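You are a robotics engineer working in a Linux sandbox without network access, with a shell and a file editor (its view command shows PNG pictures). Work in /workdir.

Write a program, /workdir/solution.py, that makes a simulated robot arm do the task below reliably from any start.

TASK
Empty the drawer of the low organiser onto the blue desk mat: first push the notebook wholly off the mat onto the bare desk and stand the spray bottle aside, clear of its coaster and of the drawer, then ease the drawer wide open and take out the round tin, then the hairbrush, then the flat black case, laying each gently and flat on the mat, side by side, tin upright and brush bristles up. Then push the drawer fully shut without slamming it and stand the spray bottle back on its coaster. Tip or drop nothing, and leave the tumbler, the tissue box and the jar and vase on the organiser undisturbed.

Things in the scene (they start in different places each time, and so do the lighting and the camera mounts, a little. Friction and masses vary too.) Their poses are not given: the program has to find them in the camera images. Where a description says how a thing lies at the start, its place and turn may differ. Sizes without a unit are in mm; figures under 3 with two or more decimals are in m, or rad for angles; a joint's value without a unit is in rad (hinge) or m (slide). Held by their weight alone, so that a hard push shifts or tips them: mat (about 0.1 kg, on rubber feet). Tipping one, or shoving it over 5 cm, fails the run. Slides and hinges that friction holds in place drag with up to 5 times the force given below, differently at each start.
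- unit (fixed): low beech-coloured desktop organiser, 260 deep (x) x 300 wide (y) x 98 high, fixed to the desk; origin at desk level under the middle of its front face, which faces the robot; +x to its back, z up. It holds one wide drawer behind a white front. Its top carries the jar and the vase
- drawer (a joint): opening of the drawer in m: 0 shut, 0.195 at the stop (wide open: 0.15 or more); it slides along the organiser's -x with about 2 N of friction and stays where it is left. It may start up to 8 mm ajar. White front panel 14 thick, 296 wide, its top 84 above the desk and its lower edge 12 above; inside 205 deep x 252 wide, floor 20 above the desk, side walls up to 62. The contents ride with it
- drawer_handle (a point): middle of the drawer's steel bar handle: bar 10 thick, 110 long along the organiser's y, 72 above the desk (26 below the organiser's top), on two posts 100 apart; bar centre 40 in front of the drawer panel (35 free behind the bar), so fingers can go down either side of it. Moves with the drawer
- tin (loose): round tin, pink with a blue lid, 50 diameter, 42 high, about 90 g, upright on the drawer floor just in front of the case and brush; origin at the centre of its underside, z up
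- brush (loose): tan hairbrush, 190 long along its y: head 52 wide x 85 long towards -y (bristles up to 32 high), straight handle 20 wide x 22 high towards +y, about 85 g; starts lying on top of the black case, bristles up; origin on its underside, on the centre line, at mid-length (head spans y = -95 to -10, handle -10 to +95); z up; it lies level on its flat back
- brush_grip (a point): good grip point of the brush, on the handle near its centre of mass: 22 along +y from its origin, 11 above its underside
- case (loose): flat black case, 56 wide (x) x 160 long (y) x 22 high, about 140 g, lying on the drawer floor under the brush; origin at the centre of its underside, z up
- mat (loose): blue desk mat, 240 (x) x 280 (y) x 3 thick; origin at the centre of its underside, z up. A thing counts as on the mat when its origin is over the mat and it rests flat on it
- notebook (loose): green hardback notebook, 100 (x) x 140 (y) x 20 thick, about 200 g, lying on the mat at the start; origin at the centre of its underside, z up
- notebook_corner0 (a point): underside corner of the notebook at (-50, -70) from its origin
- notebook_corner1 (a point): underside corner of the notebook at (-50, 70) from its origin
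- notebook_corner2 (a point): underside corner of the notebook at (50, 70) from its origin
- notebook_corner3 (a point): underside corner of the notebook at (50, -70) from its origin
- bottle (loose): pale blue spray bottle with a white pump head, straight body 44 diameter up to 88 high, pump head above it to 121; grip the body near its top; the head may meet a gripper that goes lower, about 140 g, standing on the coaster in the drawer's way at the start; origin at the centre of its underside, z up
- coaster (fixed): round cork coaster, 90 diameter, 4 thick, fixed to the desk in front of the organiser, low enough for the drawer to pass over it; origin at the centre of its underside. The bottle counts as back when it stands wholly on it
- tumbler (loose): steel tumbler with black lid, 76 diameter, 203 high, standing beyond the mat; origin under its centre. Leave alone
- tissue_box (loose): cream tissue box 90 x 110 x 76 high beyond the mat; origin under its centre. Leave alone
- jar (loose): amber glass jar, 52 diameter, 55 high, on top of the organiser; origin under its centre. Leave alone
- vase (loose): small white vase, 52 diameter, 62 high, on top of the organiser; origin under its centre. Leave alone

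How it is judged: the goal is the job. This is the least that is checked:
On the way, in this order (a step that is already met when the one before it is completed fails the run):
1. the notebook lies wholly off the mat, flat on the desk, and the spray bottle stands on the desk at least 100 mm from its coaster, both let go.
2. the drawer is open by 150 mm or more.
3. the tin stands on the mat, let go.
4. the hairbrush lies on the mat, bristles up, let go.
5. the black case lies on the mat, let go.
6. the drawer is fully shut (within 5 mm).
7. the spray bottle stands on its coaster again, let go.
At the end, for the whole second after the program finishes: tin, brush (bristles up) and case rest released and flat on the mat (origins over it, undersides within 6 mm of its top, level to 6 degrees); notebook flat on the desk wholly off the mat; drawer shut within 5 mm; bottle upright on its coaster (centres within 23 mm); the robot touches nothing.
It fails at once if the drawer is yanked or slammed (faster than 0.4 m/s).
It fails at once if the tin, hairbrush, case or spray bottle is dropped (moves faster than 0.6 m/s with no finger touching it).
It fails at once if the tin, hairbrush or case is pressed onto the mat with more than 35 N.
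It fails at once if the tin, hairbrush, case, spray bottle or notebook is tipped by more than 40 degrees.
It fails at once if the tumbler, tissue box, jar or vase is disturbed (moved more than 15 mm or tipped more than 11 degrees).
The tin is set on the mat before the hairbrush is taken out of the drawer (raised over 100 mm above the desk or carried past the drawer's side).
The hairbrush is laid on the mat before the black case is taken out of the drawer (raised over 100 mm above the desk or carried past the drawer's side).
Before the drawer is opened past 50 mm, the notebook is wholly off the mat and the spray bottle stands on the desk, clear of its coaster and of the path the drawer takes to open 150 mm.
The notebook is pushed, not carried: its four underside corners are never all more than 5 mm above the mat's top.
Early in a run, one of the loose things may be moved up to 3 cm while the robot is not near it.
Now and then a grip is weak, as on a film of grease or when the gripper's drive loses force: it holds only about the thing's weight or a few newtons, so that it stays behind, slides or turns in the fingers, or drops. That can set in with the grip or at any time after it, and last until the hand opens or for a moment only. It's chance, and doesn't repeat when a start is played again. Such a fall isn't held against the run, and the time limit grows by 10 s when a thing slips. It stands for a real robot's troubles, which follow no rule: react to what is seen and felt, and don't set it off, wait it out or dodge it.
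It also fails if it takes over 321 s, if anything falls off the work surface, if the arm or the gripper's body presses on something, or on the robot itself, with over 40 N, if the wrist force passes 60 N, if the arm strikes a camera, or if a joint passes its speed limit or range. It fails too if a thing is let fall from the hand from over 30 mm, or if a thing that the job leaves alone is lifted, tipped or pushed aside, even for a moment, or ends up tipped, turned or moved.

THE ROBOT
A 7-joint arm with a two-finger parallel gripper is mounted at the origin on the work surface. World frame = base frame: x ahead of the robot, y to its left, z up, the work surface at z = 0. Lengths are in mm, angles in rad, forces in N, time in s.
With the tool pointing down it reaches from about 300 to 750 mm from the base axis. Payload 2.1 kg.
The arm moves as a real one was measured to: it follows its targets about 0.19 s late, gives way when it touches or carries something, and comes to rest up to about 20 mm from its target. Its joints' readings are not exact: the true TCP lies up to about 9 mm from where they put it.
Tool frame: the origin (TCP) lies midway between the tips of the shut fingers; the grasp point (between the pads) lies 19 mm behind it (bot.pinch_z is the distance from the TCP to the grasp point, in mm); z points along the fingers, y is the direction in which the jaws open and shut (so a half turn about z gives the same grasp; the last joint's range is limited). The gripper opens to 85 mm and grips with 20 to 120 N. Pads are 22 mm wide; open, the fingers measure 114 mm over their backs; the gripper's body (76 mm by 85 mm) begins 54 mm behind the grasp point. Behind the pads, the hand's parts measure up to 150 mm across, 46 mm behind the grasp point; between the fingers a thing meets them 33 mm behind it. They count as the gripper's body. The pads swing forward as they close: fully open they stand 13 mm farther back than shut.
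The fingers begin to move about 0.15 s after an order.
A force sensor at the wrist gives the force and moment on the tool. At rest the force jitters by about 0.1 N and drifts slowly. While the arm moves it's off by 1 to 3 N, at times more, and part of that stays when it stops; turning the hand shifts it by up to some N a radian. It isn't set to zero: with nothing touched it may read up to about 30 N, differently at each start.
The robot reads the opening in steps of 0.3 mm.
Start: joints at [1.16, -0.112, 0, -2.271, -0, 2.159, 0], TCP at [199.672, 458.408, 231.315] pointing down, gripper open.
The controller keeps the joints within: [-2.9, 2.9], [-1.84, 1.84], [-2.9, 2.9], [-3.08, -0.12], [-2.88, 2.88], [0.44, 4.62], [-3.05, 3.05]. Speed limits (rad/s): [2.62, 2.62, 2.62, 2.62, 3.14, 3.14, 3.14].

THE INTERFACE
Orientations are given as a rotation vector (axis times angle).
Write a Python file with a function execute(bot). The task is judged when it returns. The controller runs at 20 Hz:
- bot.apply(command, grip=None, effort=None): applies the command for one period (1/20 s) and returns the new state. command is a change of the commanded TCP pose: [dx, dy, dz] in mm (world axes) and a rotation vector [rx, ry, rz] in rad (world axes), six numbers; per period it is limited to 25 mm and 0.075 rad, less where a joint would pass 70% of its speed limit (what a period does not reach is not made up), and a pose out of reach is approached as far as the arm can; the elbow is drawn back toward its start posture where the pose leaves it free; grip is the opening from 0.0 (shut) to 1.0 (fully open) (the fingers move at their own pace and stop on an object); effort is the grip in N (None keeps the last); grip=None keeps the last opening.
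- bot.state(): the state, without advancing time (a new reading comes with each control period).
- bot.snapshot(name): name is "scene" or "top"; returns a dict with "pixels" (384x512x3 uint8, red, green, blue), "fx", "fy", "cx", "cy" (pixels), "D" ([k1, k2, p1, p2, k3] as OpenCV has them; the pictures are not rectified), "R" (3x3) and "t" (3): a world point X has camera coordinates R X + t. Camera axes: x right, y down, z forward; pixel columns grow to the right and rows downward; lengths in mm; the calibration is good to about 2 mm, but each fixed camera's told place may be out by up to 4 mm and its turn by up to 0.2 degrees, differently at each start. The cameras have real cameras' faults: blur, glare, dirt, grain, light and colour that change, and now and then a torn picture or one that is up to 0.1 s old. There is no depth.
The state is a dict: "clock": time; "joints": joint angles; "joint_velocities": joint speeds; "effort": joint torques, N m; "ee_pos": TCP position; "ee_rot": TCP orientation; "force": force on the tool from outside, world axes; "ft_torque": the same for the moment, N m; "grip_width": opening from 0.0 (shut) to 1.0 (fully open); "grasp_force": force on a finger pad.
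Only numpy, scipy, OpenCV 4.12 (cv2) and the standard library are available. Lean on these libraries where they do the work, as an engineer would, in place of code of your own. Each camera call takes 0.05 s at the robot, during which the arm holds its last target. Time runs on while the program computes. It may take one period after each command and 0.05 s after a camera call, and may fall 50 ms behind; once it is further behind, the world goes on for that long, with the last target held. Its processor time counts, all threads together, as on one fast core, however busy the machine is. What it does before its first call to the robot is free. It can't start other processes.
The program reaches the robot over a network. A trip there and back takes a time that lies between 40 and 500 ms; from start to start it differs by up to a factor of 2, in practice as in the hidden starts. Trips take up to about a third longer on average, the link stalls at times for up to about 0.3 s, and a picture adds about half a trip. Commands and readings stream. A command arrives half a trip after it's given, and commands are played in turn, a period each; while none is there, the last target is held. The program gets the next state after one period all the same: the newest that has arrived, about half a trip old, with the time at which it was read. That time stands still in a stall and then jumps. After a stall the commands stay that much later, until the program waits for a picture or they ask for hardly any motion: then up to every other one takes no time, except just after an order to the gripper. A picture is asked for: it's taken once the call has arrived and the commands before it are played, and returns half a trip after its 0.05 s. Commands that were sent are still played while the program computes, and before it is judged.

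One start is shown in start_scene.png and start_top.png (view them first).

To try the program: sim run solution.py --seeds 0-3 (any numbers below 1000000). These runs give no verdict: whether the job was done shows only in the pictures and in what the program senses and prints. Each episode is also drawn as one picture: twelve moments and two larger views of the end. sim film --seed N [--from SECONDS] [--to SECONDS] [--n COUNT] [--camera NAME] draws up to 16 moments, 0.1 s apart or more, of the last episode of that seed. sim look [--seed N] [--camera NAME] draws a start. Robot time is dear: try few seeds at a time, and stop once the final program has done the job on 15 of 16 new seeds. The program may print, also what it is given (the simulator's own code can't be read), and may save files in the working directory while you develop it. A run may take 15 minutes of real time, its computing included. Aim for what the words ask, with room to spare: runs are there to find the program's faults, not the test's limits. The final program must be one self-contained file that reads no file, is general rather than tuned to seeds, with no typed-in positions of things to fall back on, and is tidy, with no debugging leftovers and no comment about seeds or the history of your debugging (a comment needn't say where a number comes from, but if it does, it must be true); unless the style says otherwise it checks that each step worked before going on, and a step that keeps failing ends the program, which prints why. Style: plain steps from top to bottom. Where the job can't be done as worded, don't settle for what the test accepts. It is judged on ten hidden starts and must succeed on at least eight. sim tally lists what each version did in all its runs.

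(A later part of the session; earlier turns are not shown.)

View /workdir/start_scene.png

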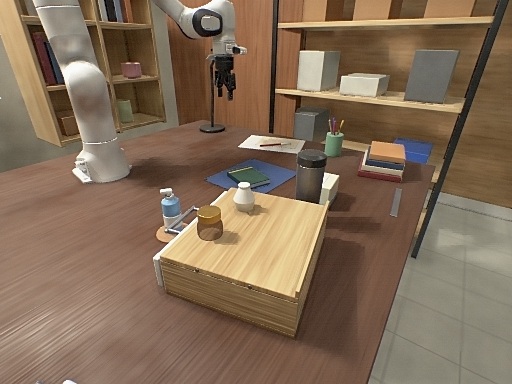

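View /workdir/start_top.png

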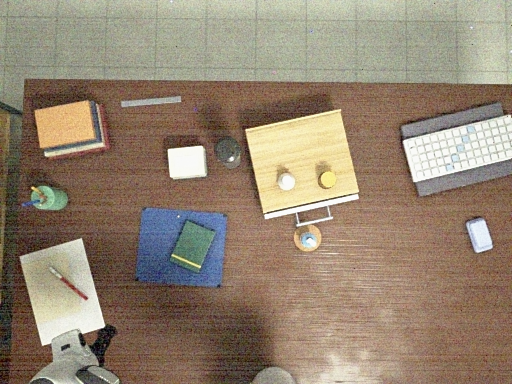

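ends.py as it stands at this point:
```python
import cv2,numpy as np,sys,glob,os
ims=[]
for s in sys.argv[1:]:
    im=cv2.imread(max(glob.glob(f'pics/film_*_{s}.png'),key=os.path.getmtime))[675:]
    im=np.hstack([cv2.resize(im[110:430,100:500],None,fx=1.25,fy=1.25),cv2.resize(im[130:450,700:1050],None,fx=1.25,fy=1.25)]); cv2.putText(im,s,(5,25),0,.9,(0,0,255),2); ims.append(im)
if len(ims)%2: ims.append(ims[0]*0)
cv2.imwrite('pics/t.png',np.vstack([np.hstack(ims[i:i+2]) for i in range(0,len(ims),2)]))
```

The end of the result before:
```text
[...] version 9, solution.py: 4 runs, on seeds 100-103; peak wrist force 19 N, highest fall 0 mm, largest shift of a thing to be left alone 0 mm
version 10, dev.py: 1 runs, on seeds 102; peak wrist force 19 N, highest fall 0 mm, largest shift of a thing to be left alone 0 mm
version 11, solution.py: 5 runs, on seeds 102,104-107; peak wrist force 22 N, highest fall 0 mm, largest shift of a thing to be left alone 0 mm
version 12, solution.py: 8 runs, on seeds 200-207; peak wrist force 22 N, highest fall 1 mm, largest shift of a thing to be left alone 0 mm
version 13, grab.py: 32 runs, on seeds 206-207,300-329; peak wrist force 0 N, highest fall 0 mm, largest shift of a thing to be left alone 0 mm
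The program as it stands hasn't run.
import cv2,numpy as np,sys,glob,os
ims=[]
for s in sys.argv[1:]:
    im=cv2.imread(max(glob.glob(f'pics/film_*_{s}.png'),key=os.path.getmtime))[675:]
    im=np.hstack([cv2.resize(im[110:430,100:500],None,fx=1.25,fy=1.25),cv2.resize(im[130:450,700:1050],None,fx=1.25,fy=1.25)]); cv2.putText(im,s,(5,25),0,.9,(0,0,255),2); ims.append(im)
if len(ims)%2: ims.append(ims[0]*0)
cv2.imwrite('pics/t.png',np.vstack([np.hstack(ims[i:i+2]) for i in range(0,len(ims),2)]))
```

```bash
cd /workdir && sim run solution.py --seeds 208-211 2>&1 | tail -40; python ends.py 208 209 210 211
```

```text
seed 208: ran (205.02 s, 4.39 s of it while the program computed)
  peaks (forces smoothed over 0.04 s; joint_speed as a share of its limit): {'wrist_N': 19.9, 'joint_speed': 0.57}
  printed:
    Done: every step was checked.
seed 209: ran (195.94 s, 3.47 s of it while the program computed)
  peaks (forces smoothed over 0.04 s; joint_speed as a share of its limit): {'wrist_N': 19.19, 'joint_speed': 0.57}
  printed:
    Done: every step was checked.
seed 210: ran (215.84 s, 3.98 s of it while the program computed)
  peaks (forces smoothed over 0.04 s; joint_speed as a share of its limit): {'wrist_N': 17.91, 'joint_speed': 0.6}
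  printed:
    Done: every step was checked.
seed 211: ran (206.71 s, 3.26 s of it while the program computed)
  peaks (forces smoothed over 0.04 s; joint_speed as a share of its limit): {'wrist_N': 19.95, 'joint_speed': 0.58}
  printed:
    Done: every step was checked.
seed 208 drawn, picture: /workdir/pics/film_80_208.png
seed 209 drawn, picture: /workdir/pics/film_80_209.png
seed 210 drawn, picture: /workdir/pics/film_80_210.png
seed 211 drawn, picture: /workdir/pics/film_80_211.png
4 run
```

View /workdir/pics/t.png

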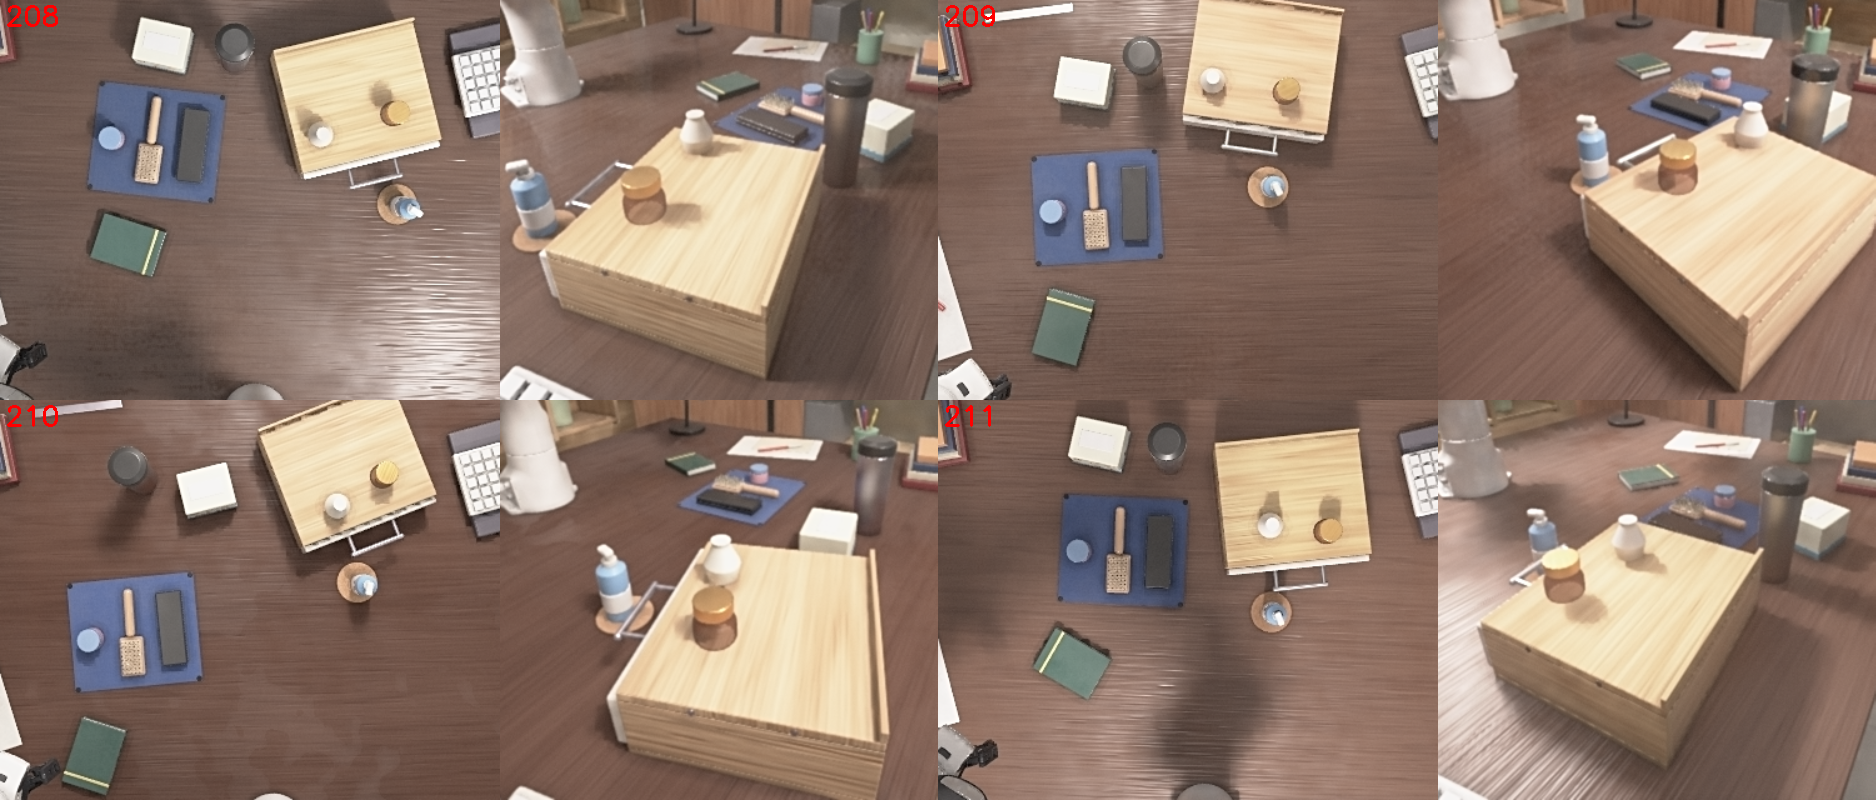

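```bash
cd /workdir && sim run solution.py --seeds 212-215 2>&1 | tail -40; python ends.py 212 213 214 215
```

View /workdir/pics/t.png

```text
seed 212: ran (217.37 s, 4.18 s of it while the program computed)
  peaks (forces smoothed over 0.04 s; joint_speed as a share of its limit): {'wrist_N': 21.42, 'joint_speed': 0.54}
  printed:
    Trying to lay out the case: the grip is weak.
    Done: every step was checked.
seed 213: ran (198.6 s, 3.2 s of it while the program computed)
  peaks (forces smoothed over 0.04 s; joint_speed as a share of its limit): {'wrist_N': 21.9, 'joint_speed': 0.55}
  printed:
    Done: every step was checked.
seed 214: ran (213.41 s, 3.82 s of it while the program computed)
  peaks (forces smoothed over 0.04 s; joint_speed as a share of its limit): {'wrist_N': 18.87, 'joint_speed': 0.57}
  printed:
    Done: every step was checked.
seed 215: ran (209.14 s, 3.61 s of it while the program computed)
  peaks (forces smoothed over 0.04 s; joint_speed as a share of its limit): {'wrist_N': 22.96, 'joint_speed': 0.57}
  printed:
    Done: every step was checked.
seed 212 drawn, picture: /workdir/pics/film_84_212.png
seed 213 drawn, picture: /workdir/pics/film_84_213.png
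seed 214 drawn, picture: /workdir/pics/film_84_214.png
seed 215 drawn, picture: /workdir/pics/film_84_215.png
4 run
```

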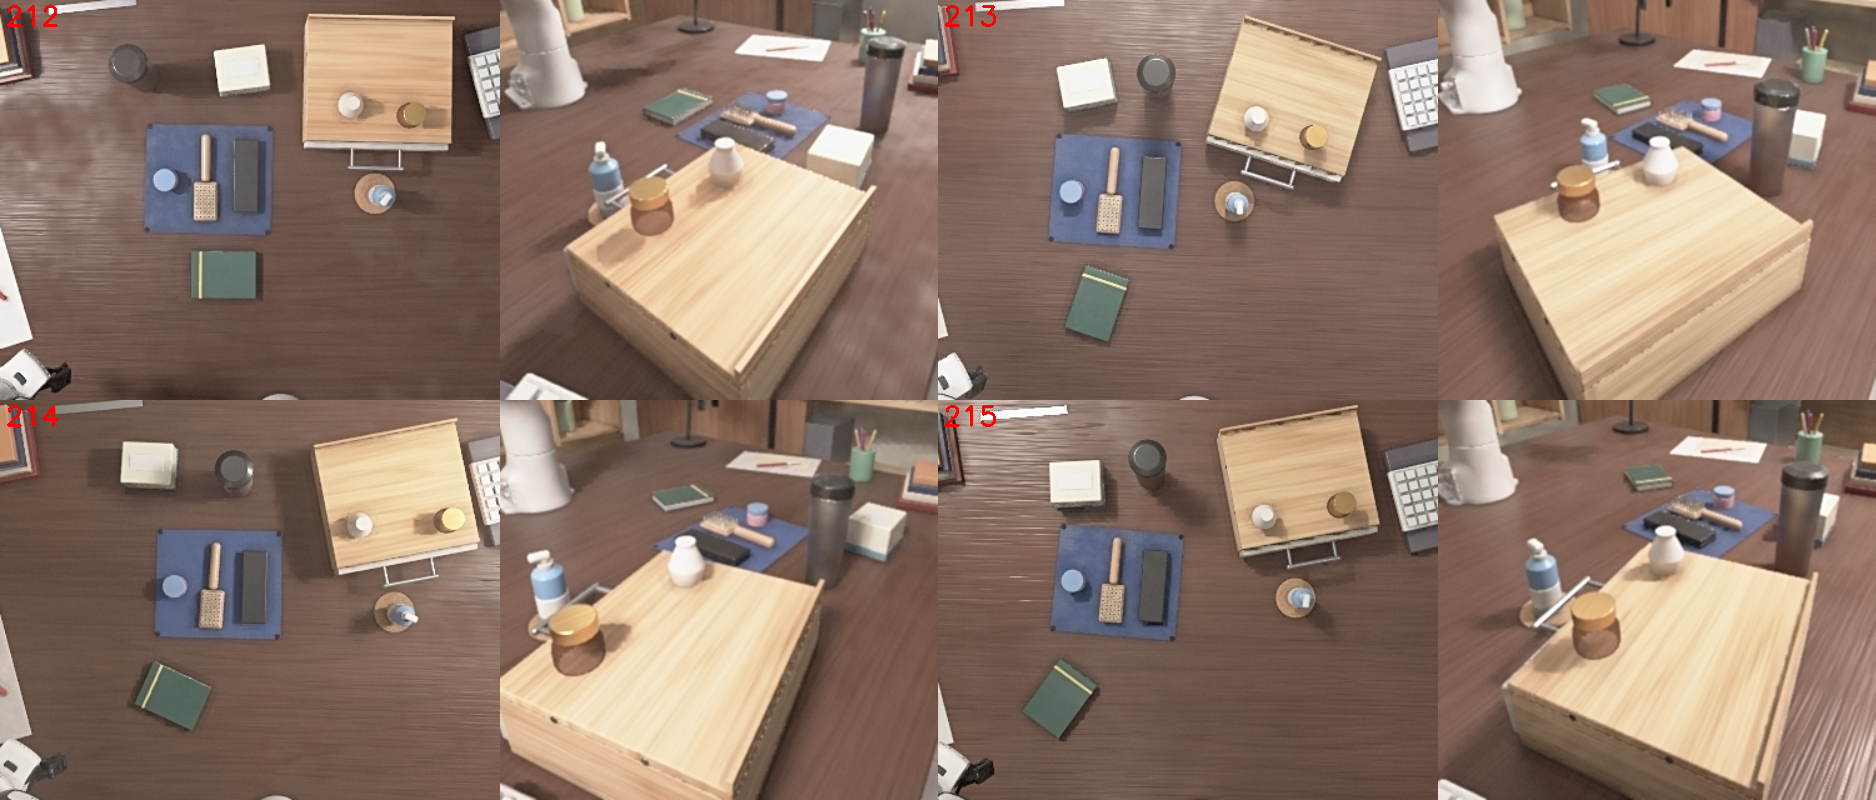

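```bash
cd /workdir && sim run solution.py --seeds 216-219 2>&1 | tail -40; python ends.py 216 217 218 219
```

View /workdir/pics/t.png

```text
seed 216: ran (191.09 s, 3.44 s of it while the program computed)
  peaks (forces smoothed over 0.04 s; joint_speed as a share of its limit): {'wrist_N': 17.9, 'joint_speed': 0.62}
  printed:
    Done: every step was checked.
seed 217: ran (207.52 s, 3.42 s of it while the program computed)
  peaks (forces smoothed over 0.04 s; joint_speed as a share of its limit): {'wrist_N': 17.95, 'joint_speed': 0.59}
  printed:
    Done: every step was checked.
seed 218: ran (217.36 s, 4.17 s of it while the program computed)
  peaks (forces smoothed over 0.04 s; joint_speed as a share of its limit): {'wrist_N': 22.36, 'joint_speed': 0.54}
  printed:
    Trying to lay out the case: the grip is weak.
    Done: every step was checked.
seed 219: ran (211.99 s, 3.69 s of it while the program computed)
  peaks (forces smoothed over 0.04 s; joint_speed as a share of its limit): {'wrist_N': 24.88, 'joint_speed': 0.55}
  printed:
    Done: every step was checked.
seed 216 drawn, picture: /workdir/pics/film_88_216.png
seed 217 drawn, picture: /workdir/pics/film_88_217.png
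seed 218 drawn, picture: /workdir/pics/film_88_218.png
seed 219 drawn, picture: /workdir/pics/film_88_219.png
4 run
```

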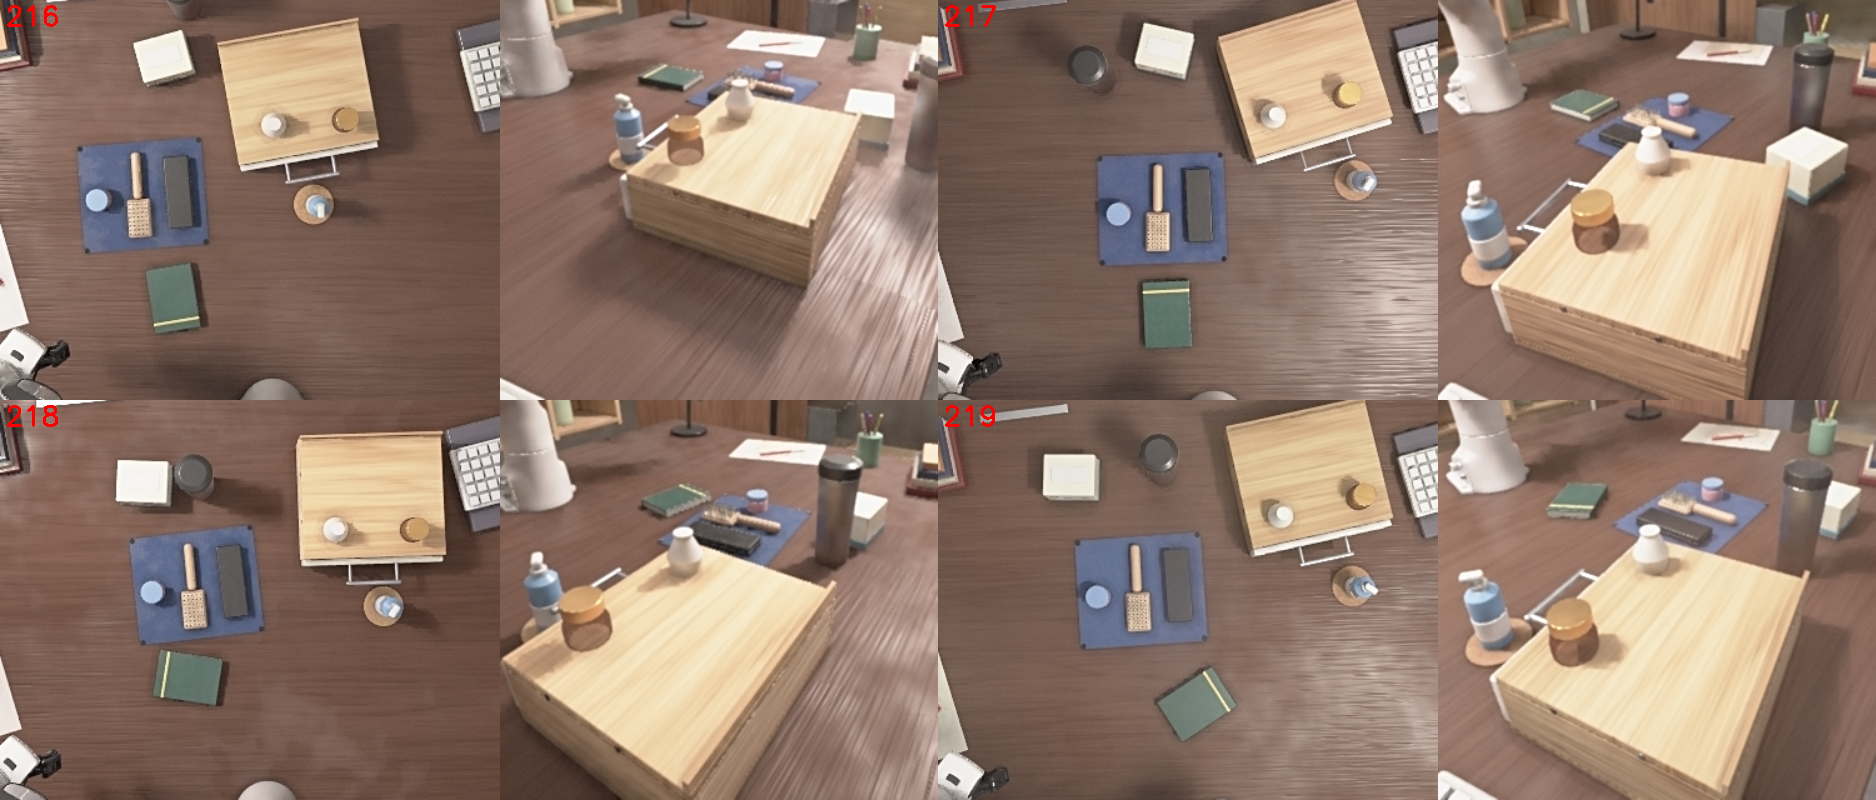

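```bash
cd /workdir && sim run solution.py --seeds 220-223 2>&1 | tail -40; python ends.py 220 221 222 223; sim tally | tail -4
```

View /workdir/pics/t.png

```text
seed 220: stopped at 86.43 s: the arm or the gripper's body pressed on something with over 40 N (86.43 s, 2.76 s of it while the program computed)
  peaks (forces smoothed over 0.04 s; joint_speed as a share of its limit): {'wrist_N': 18.85, 'joint_speed': 0.69}
  printed:
    Trying to push the notebook off the mat: the notebook is not clear of the mat.
    Trying to push the notebook off the mat: cannot see the mat.
    Trying to push the notebook off the mat: cannot see the mat.
seed 221: ran (201.28 s, 3.65 s of it while the program computed)
  peaks (forces smoothed over 0.04 s; joint_speed as a share of its limit): {'wrist_N': 18.82, 'joint_speed': 0.57}
  printed:
    Done: every step was checked.
seed 222: ran (205.14 s, 4.17 s of it while the program computed)
  peaks (forces smoothed over 0.04 s; joint_speed as a share of its limit): {'wrist_N': 25.41, 'joint_speed': 0.62}
  printed:
    Done: every step was checked.
seed 223: ran (206.52 s, 3.4 s of it while the program computed)
  peaks (forces smoothed over 0.04 s; joint_speed as a share of its limit): {'wrist_N': 22.94, 'joint_speed': 0.55}
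  printed:
    Done: every step was checked.
seed 220 drawn, picture: /workdir/pics/film_92_220.png
seed 221 drawn, picture: /workdir/pics/film_92_221.png
seed 222 drawn, picture: /workdir/pics/film_92_222.png
seed 223 drawn, picture: /workdir/pics/film_92_223.png
4 run
version 11, solution.py: 5 runs, on seeds 102,104-107; peak wrist force 22 N, highest fall 0 mm, largest shift of a thing to be left alone 0 mm
version 12, solution.py: 8 runs, on seeds 200-207; peak wrist force 22 N, highest fall 1 mm, largest shift of a thing to be left alone 0 mm
version 13, grab.py: 32 runs, on seeds 206-207,300-329; peak wrist force 0 N, highest fall 0 mm, largest shift of a thing to be left alone 0 mm
version 14, solution.py as it stands: 16 runs, on seeds 208-223; peak wrist force 25 N, highest fall 0 mm, largest shift of a thing to be left alone 0 mm
```

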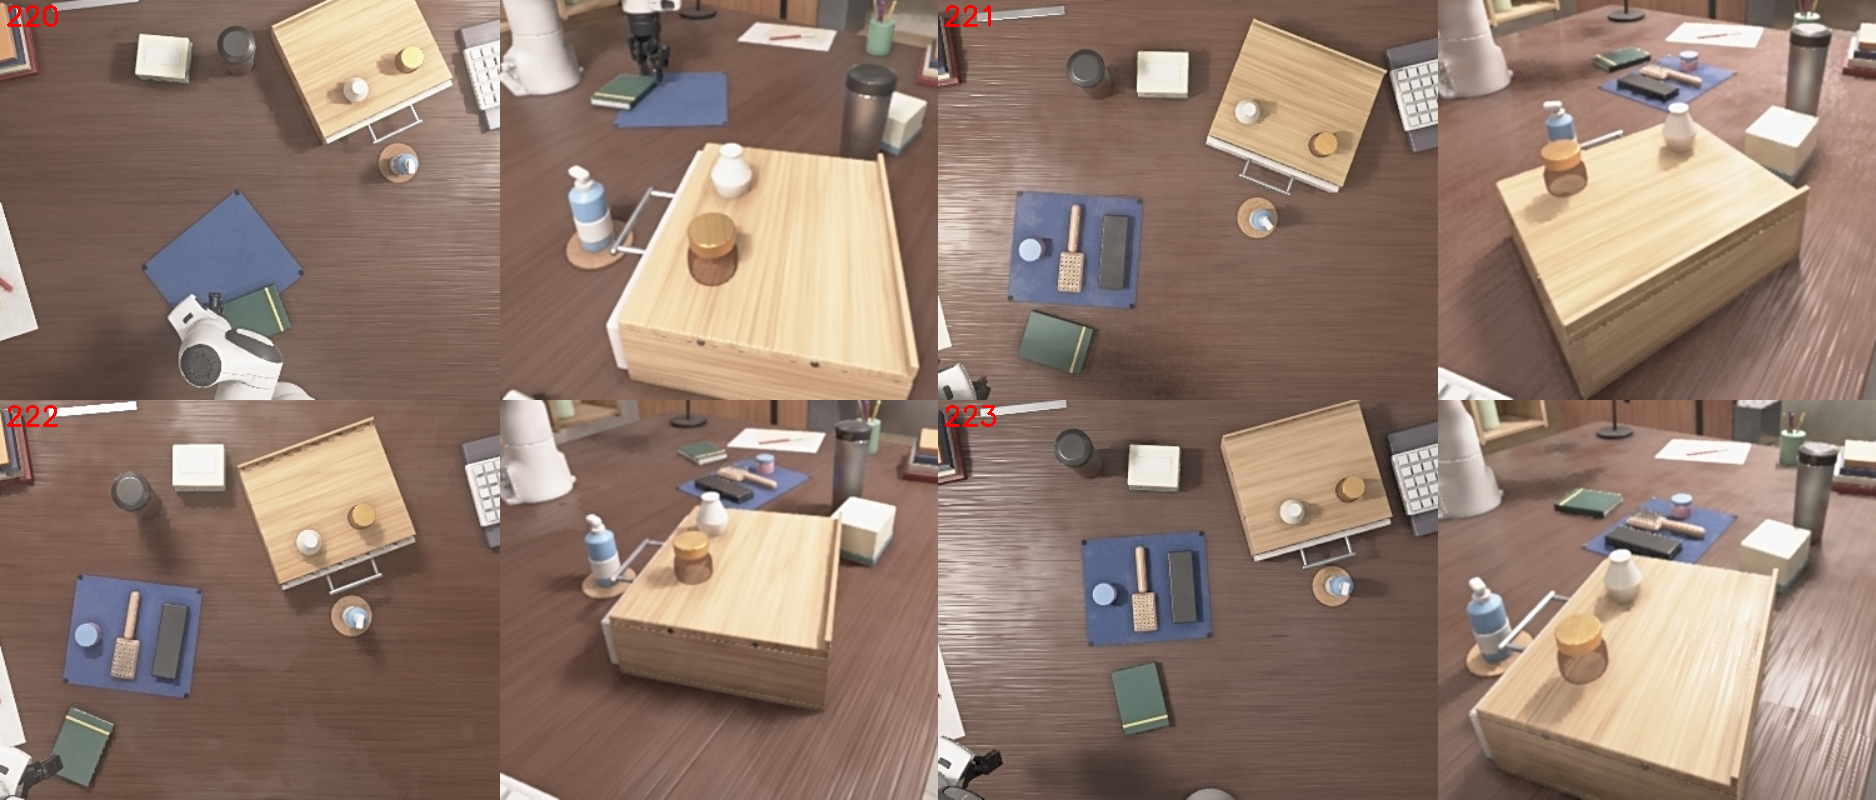

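```bash
cd /workdir && sim film --seed 220 --from 33 --to 58 --n 16 --camera scene; sim film --seed 220 --from 33 --to 86 --n 16 --camera top; ls -t pics | head -3
```

```text
picture: /workdir/pics/part_2_220.png
picture: /workdir/pics/part_3_220.png
part_3_220.png
part_2_220.png
t.png
```

View /workdir/pics/part_2_220.png

View /workdir/pics/part_3_220.png

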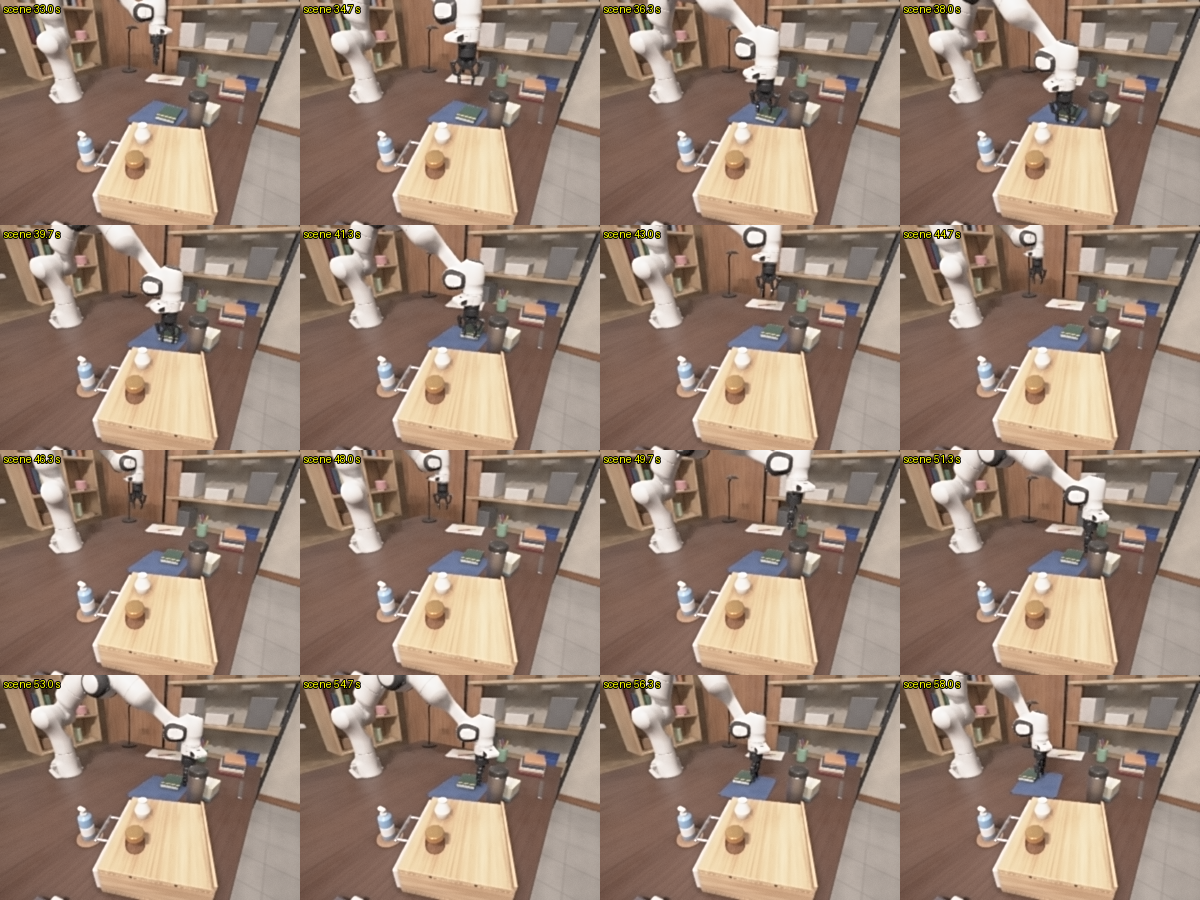

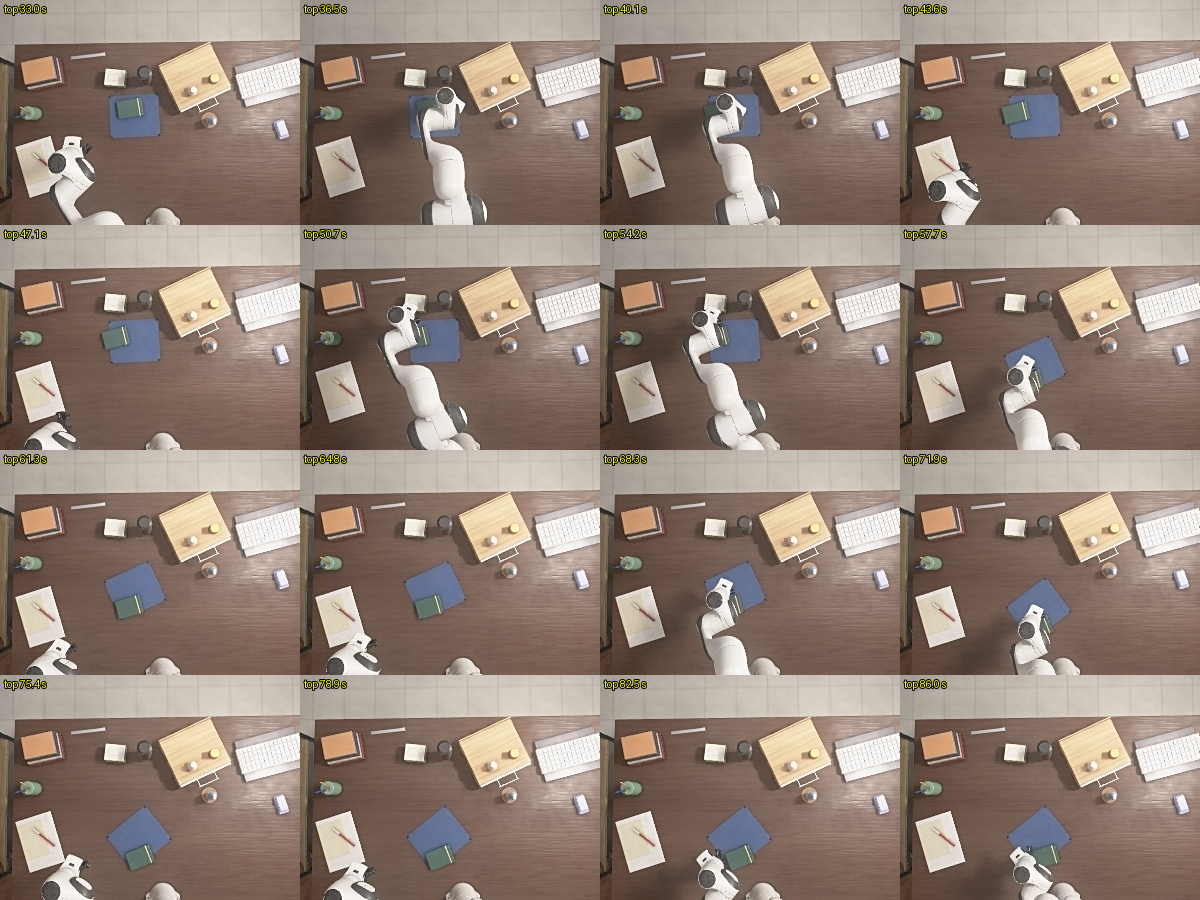

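```bash
cd /workdir && sim film --seed 220 --from 53.5 --to 58.5 --n 6 --camera scene; sim film --seed 220 --from 83.4 --to 86.4 --n 4 --camera scene; ls -t pics | head -2; md5sum solution.py
```

View /workdir/pics/part_4_220.png

View /workdir/pics/film_92_220.png

```text
picture: /workdir/pics/part_4_220.png
picture: /workdir/pics/part_5_220.png
part_5_220.png
part_4_220.png
05802deee73bdeabb9f025d25271db28  solution.py
```

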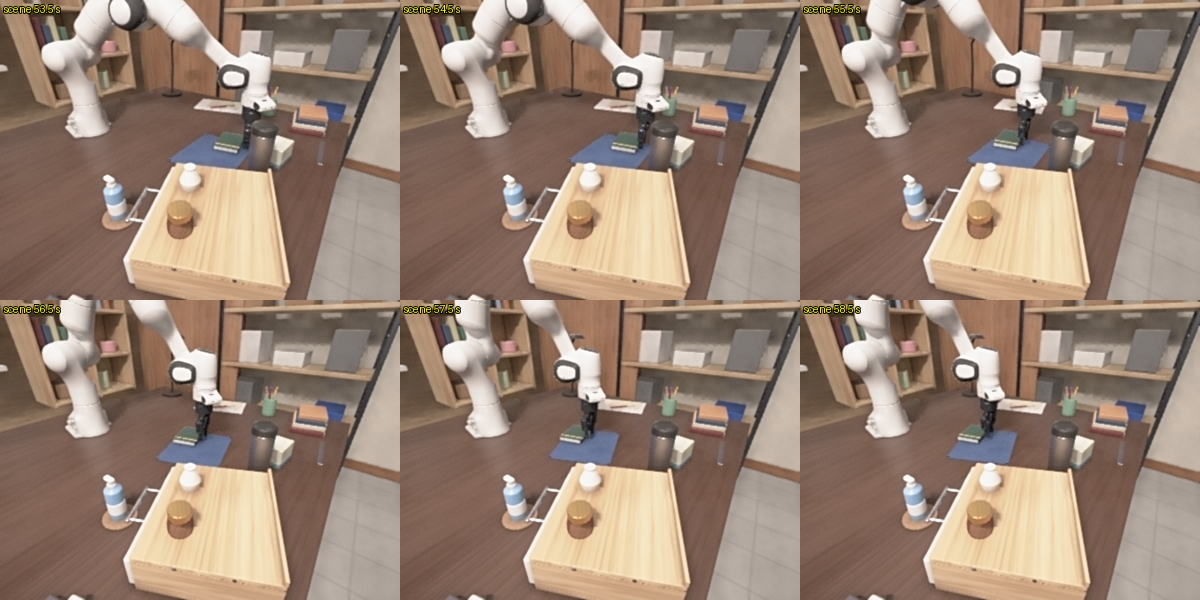

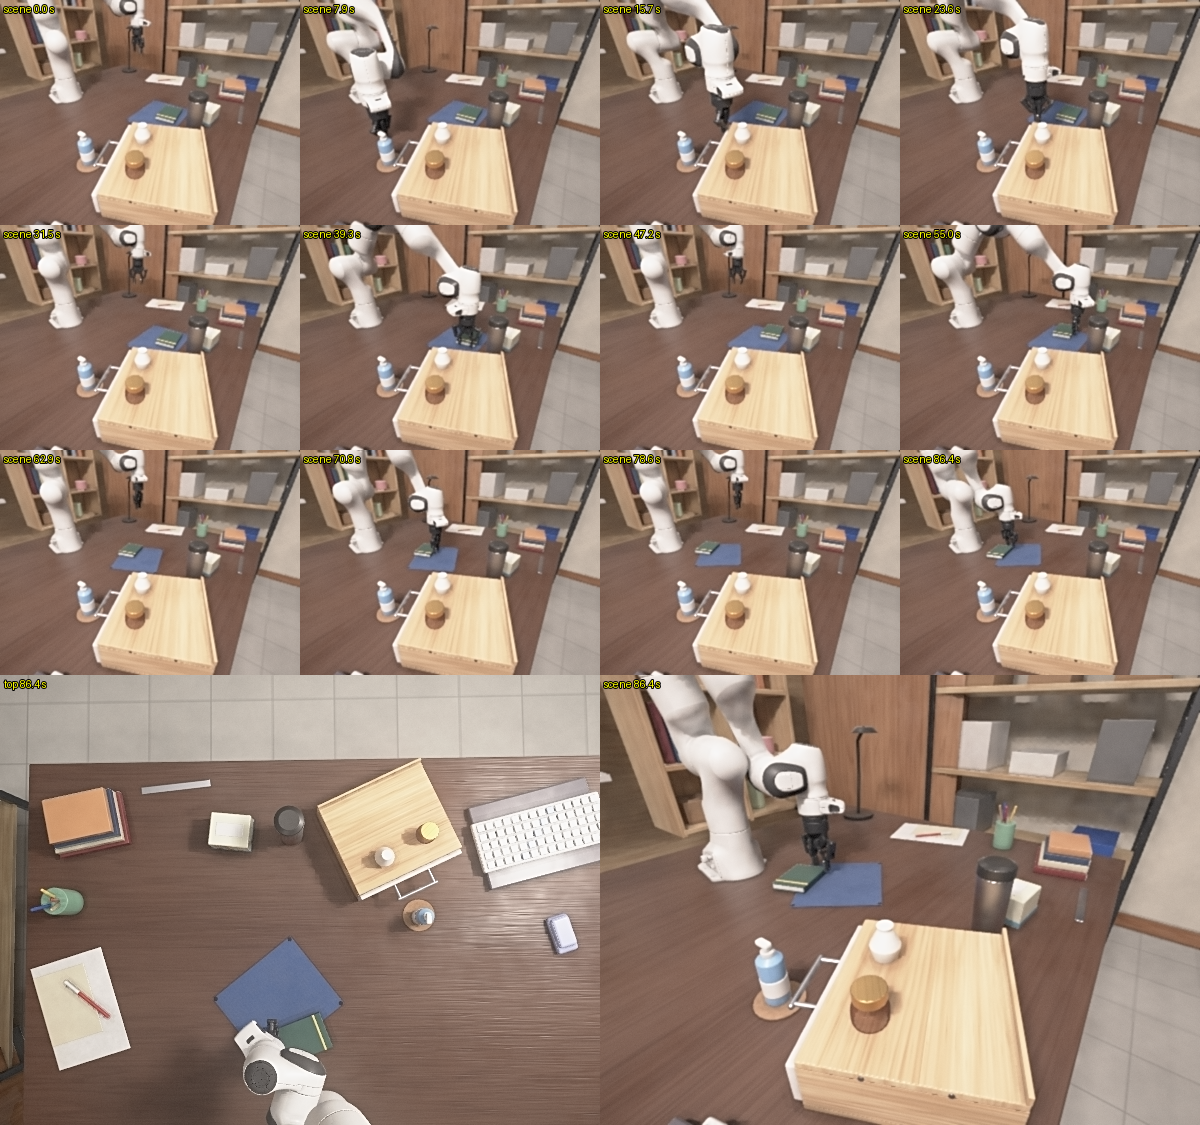

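```bash
cd /workdir && cat > matchk.py <<'E'
import subprocess,cv2,numpy as np,re
ims=[]
for s in range(208,224):
    out=subprocess.run(f'sim film --seed {s} --from 0 --to 400 --n 2 --camera top',shell=True,capture_output=True,text=True)
    p=re.search(r'/workdir/\S+png',out.stdout)
    if not p: print(s,out.stdout,out.stderr); continue
    im=cv2.imread(p.group()); h,w=im.shape[:2]
    if s==208: print(im.shape)
    a,b=im[:,:w//2],im[:,w//2:]
    m=cv2.addWeighted(a,.5,b,.5,0)
    m=cv2.resize(m[int(.3*h):int(.85*h),int(.22*w/2):int(.68*w/2)],(400,360)); cv2.putText(m,str(s),(5,25),0,.8,(0,0,255),2); ims.append(m)
cv2.imwrite('pics/t.png',np.vstack([np.hstack(ims[i:i+4]) for i in range(0,16,4)]))
E
python matchk.py
```

View /workdir/pics/t.png

```text
(450, 1200, 3)
```

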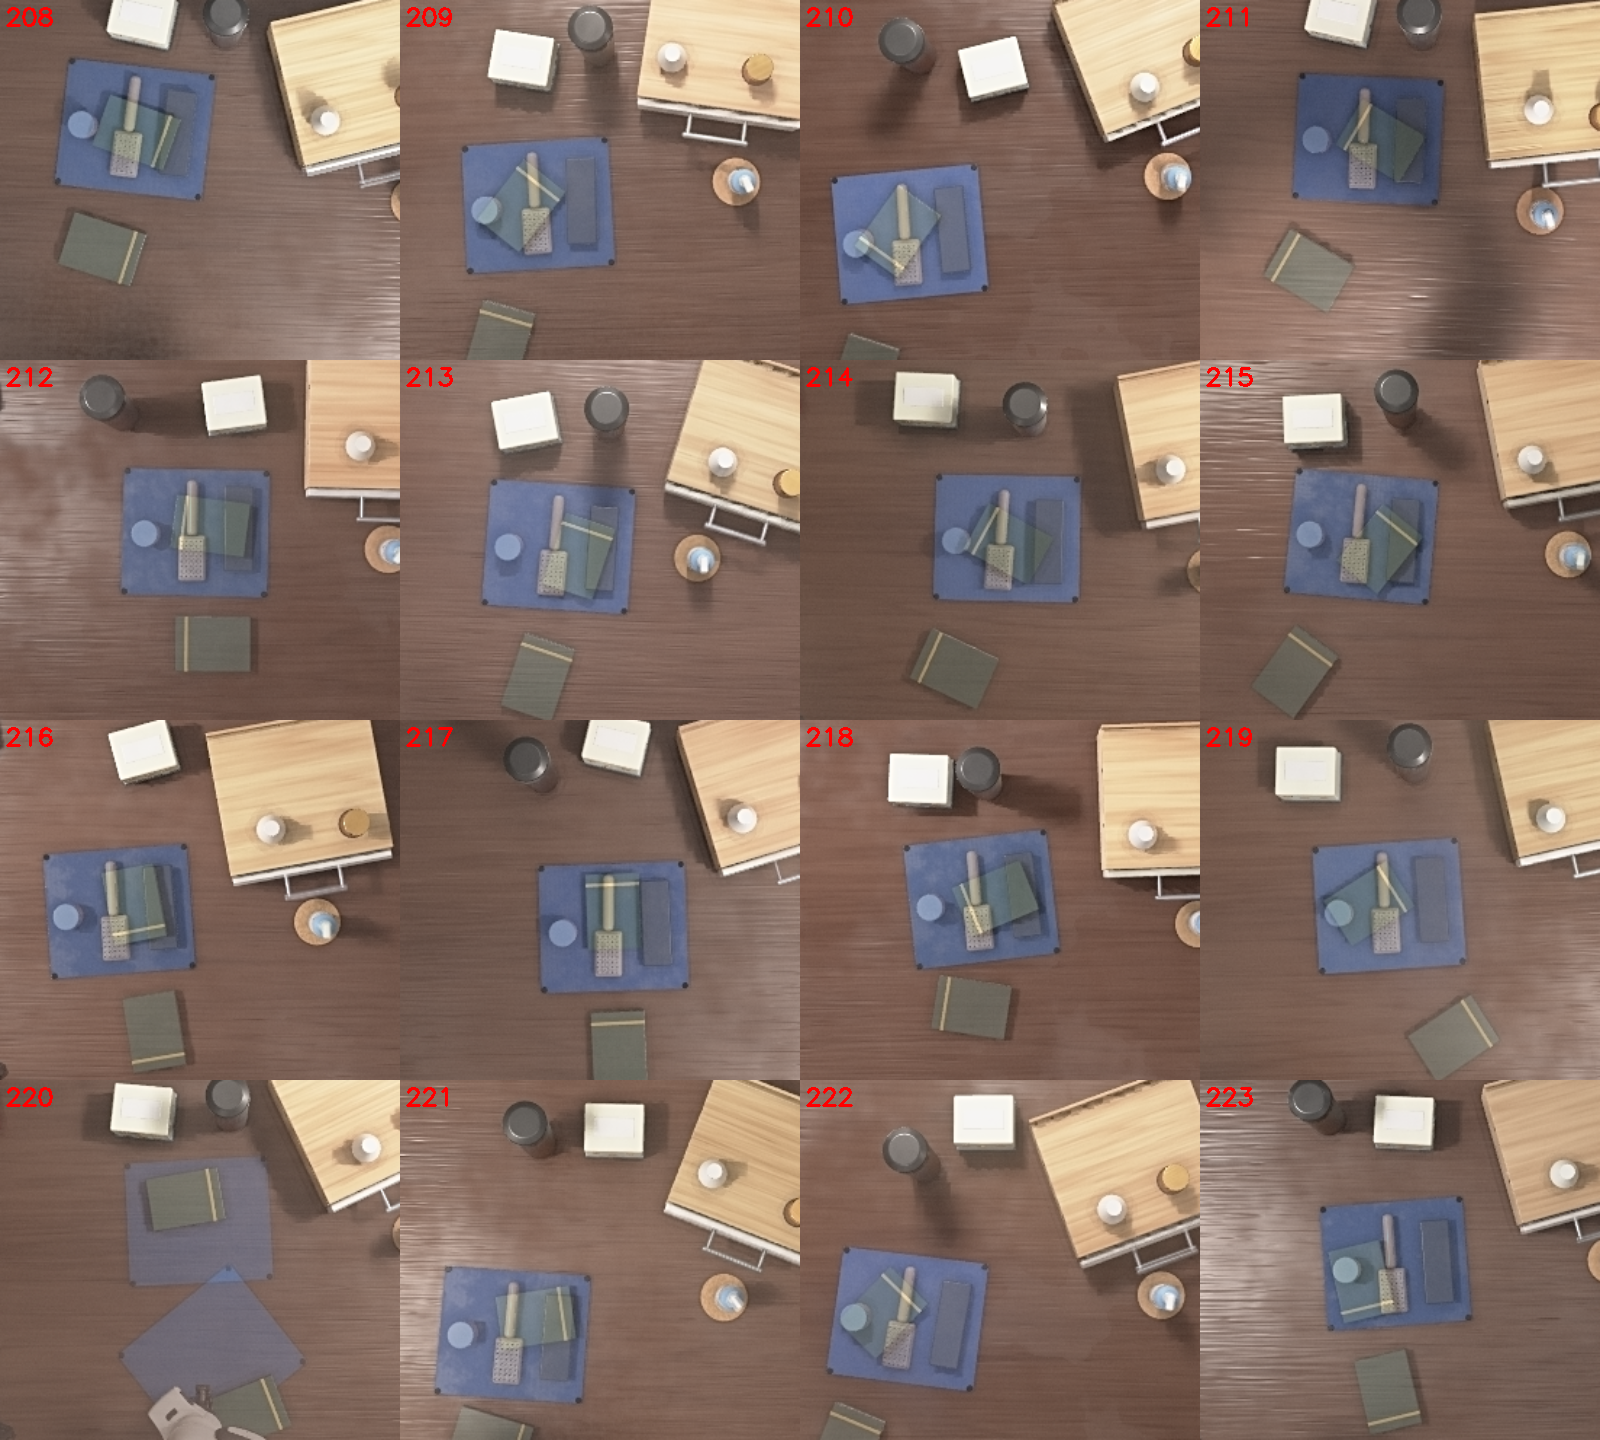

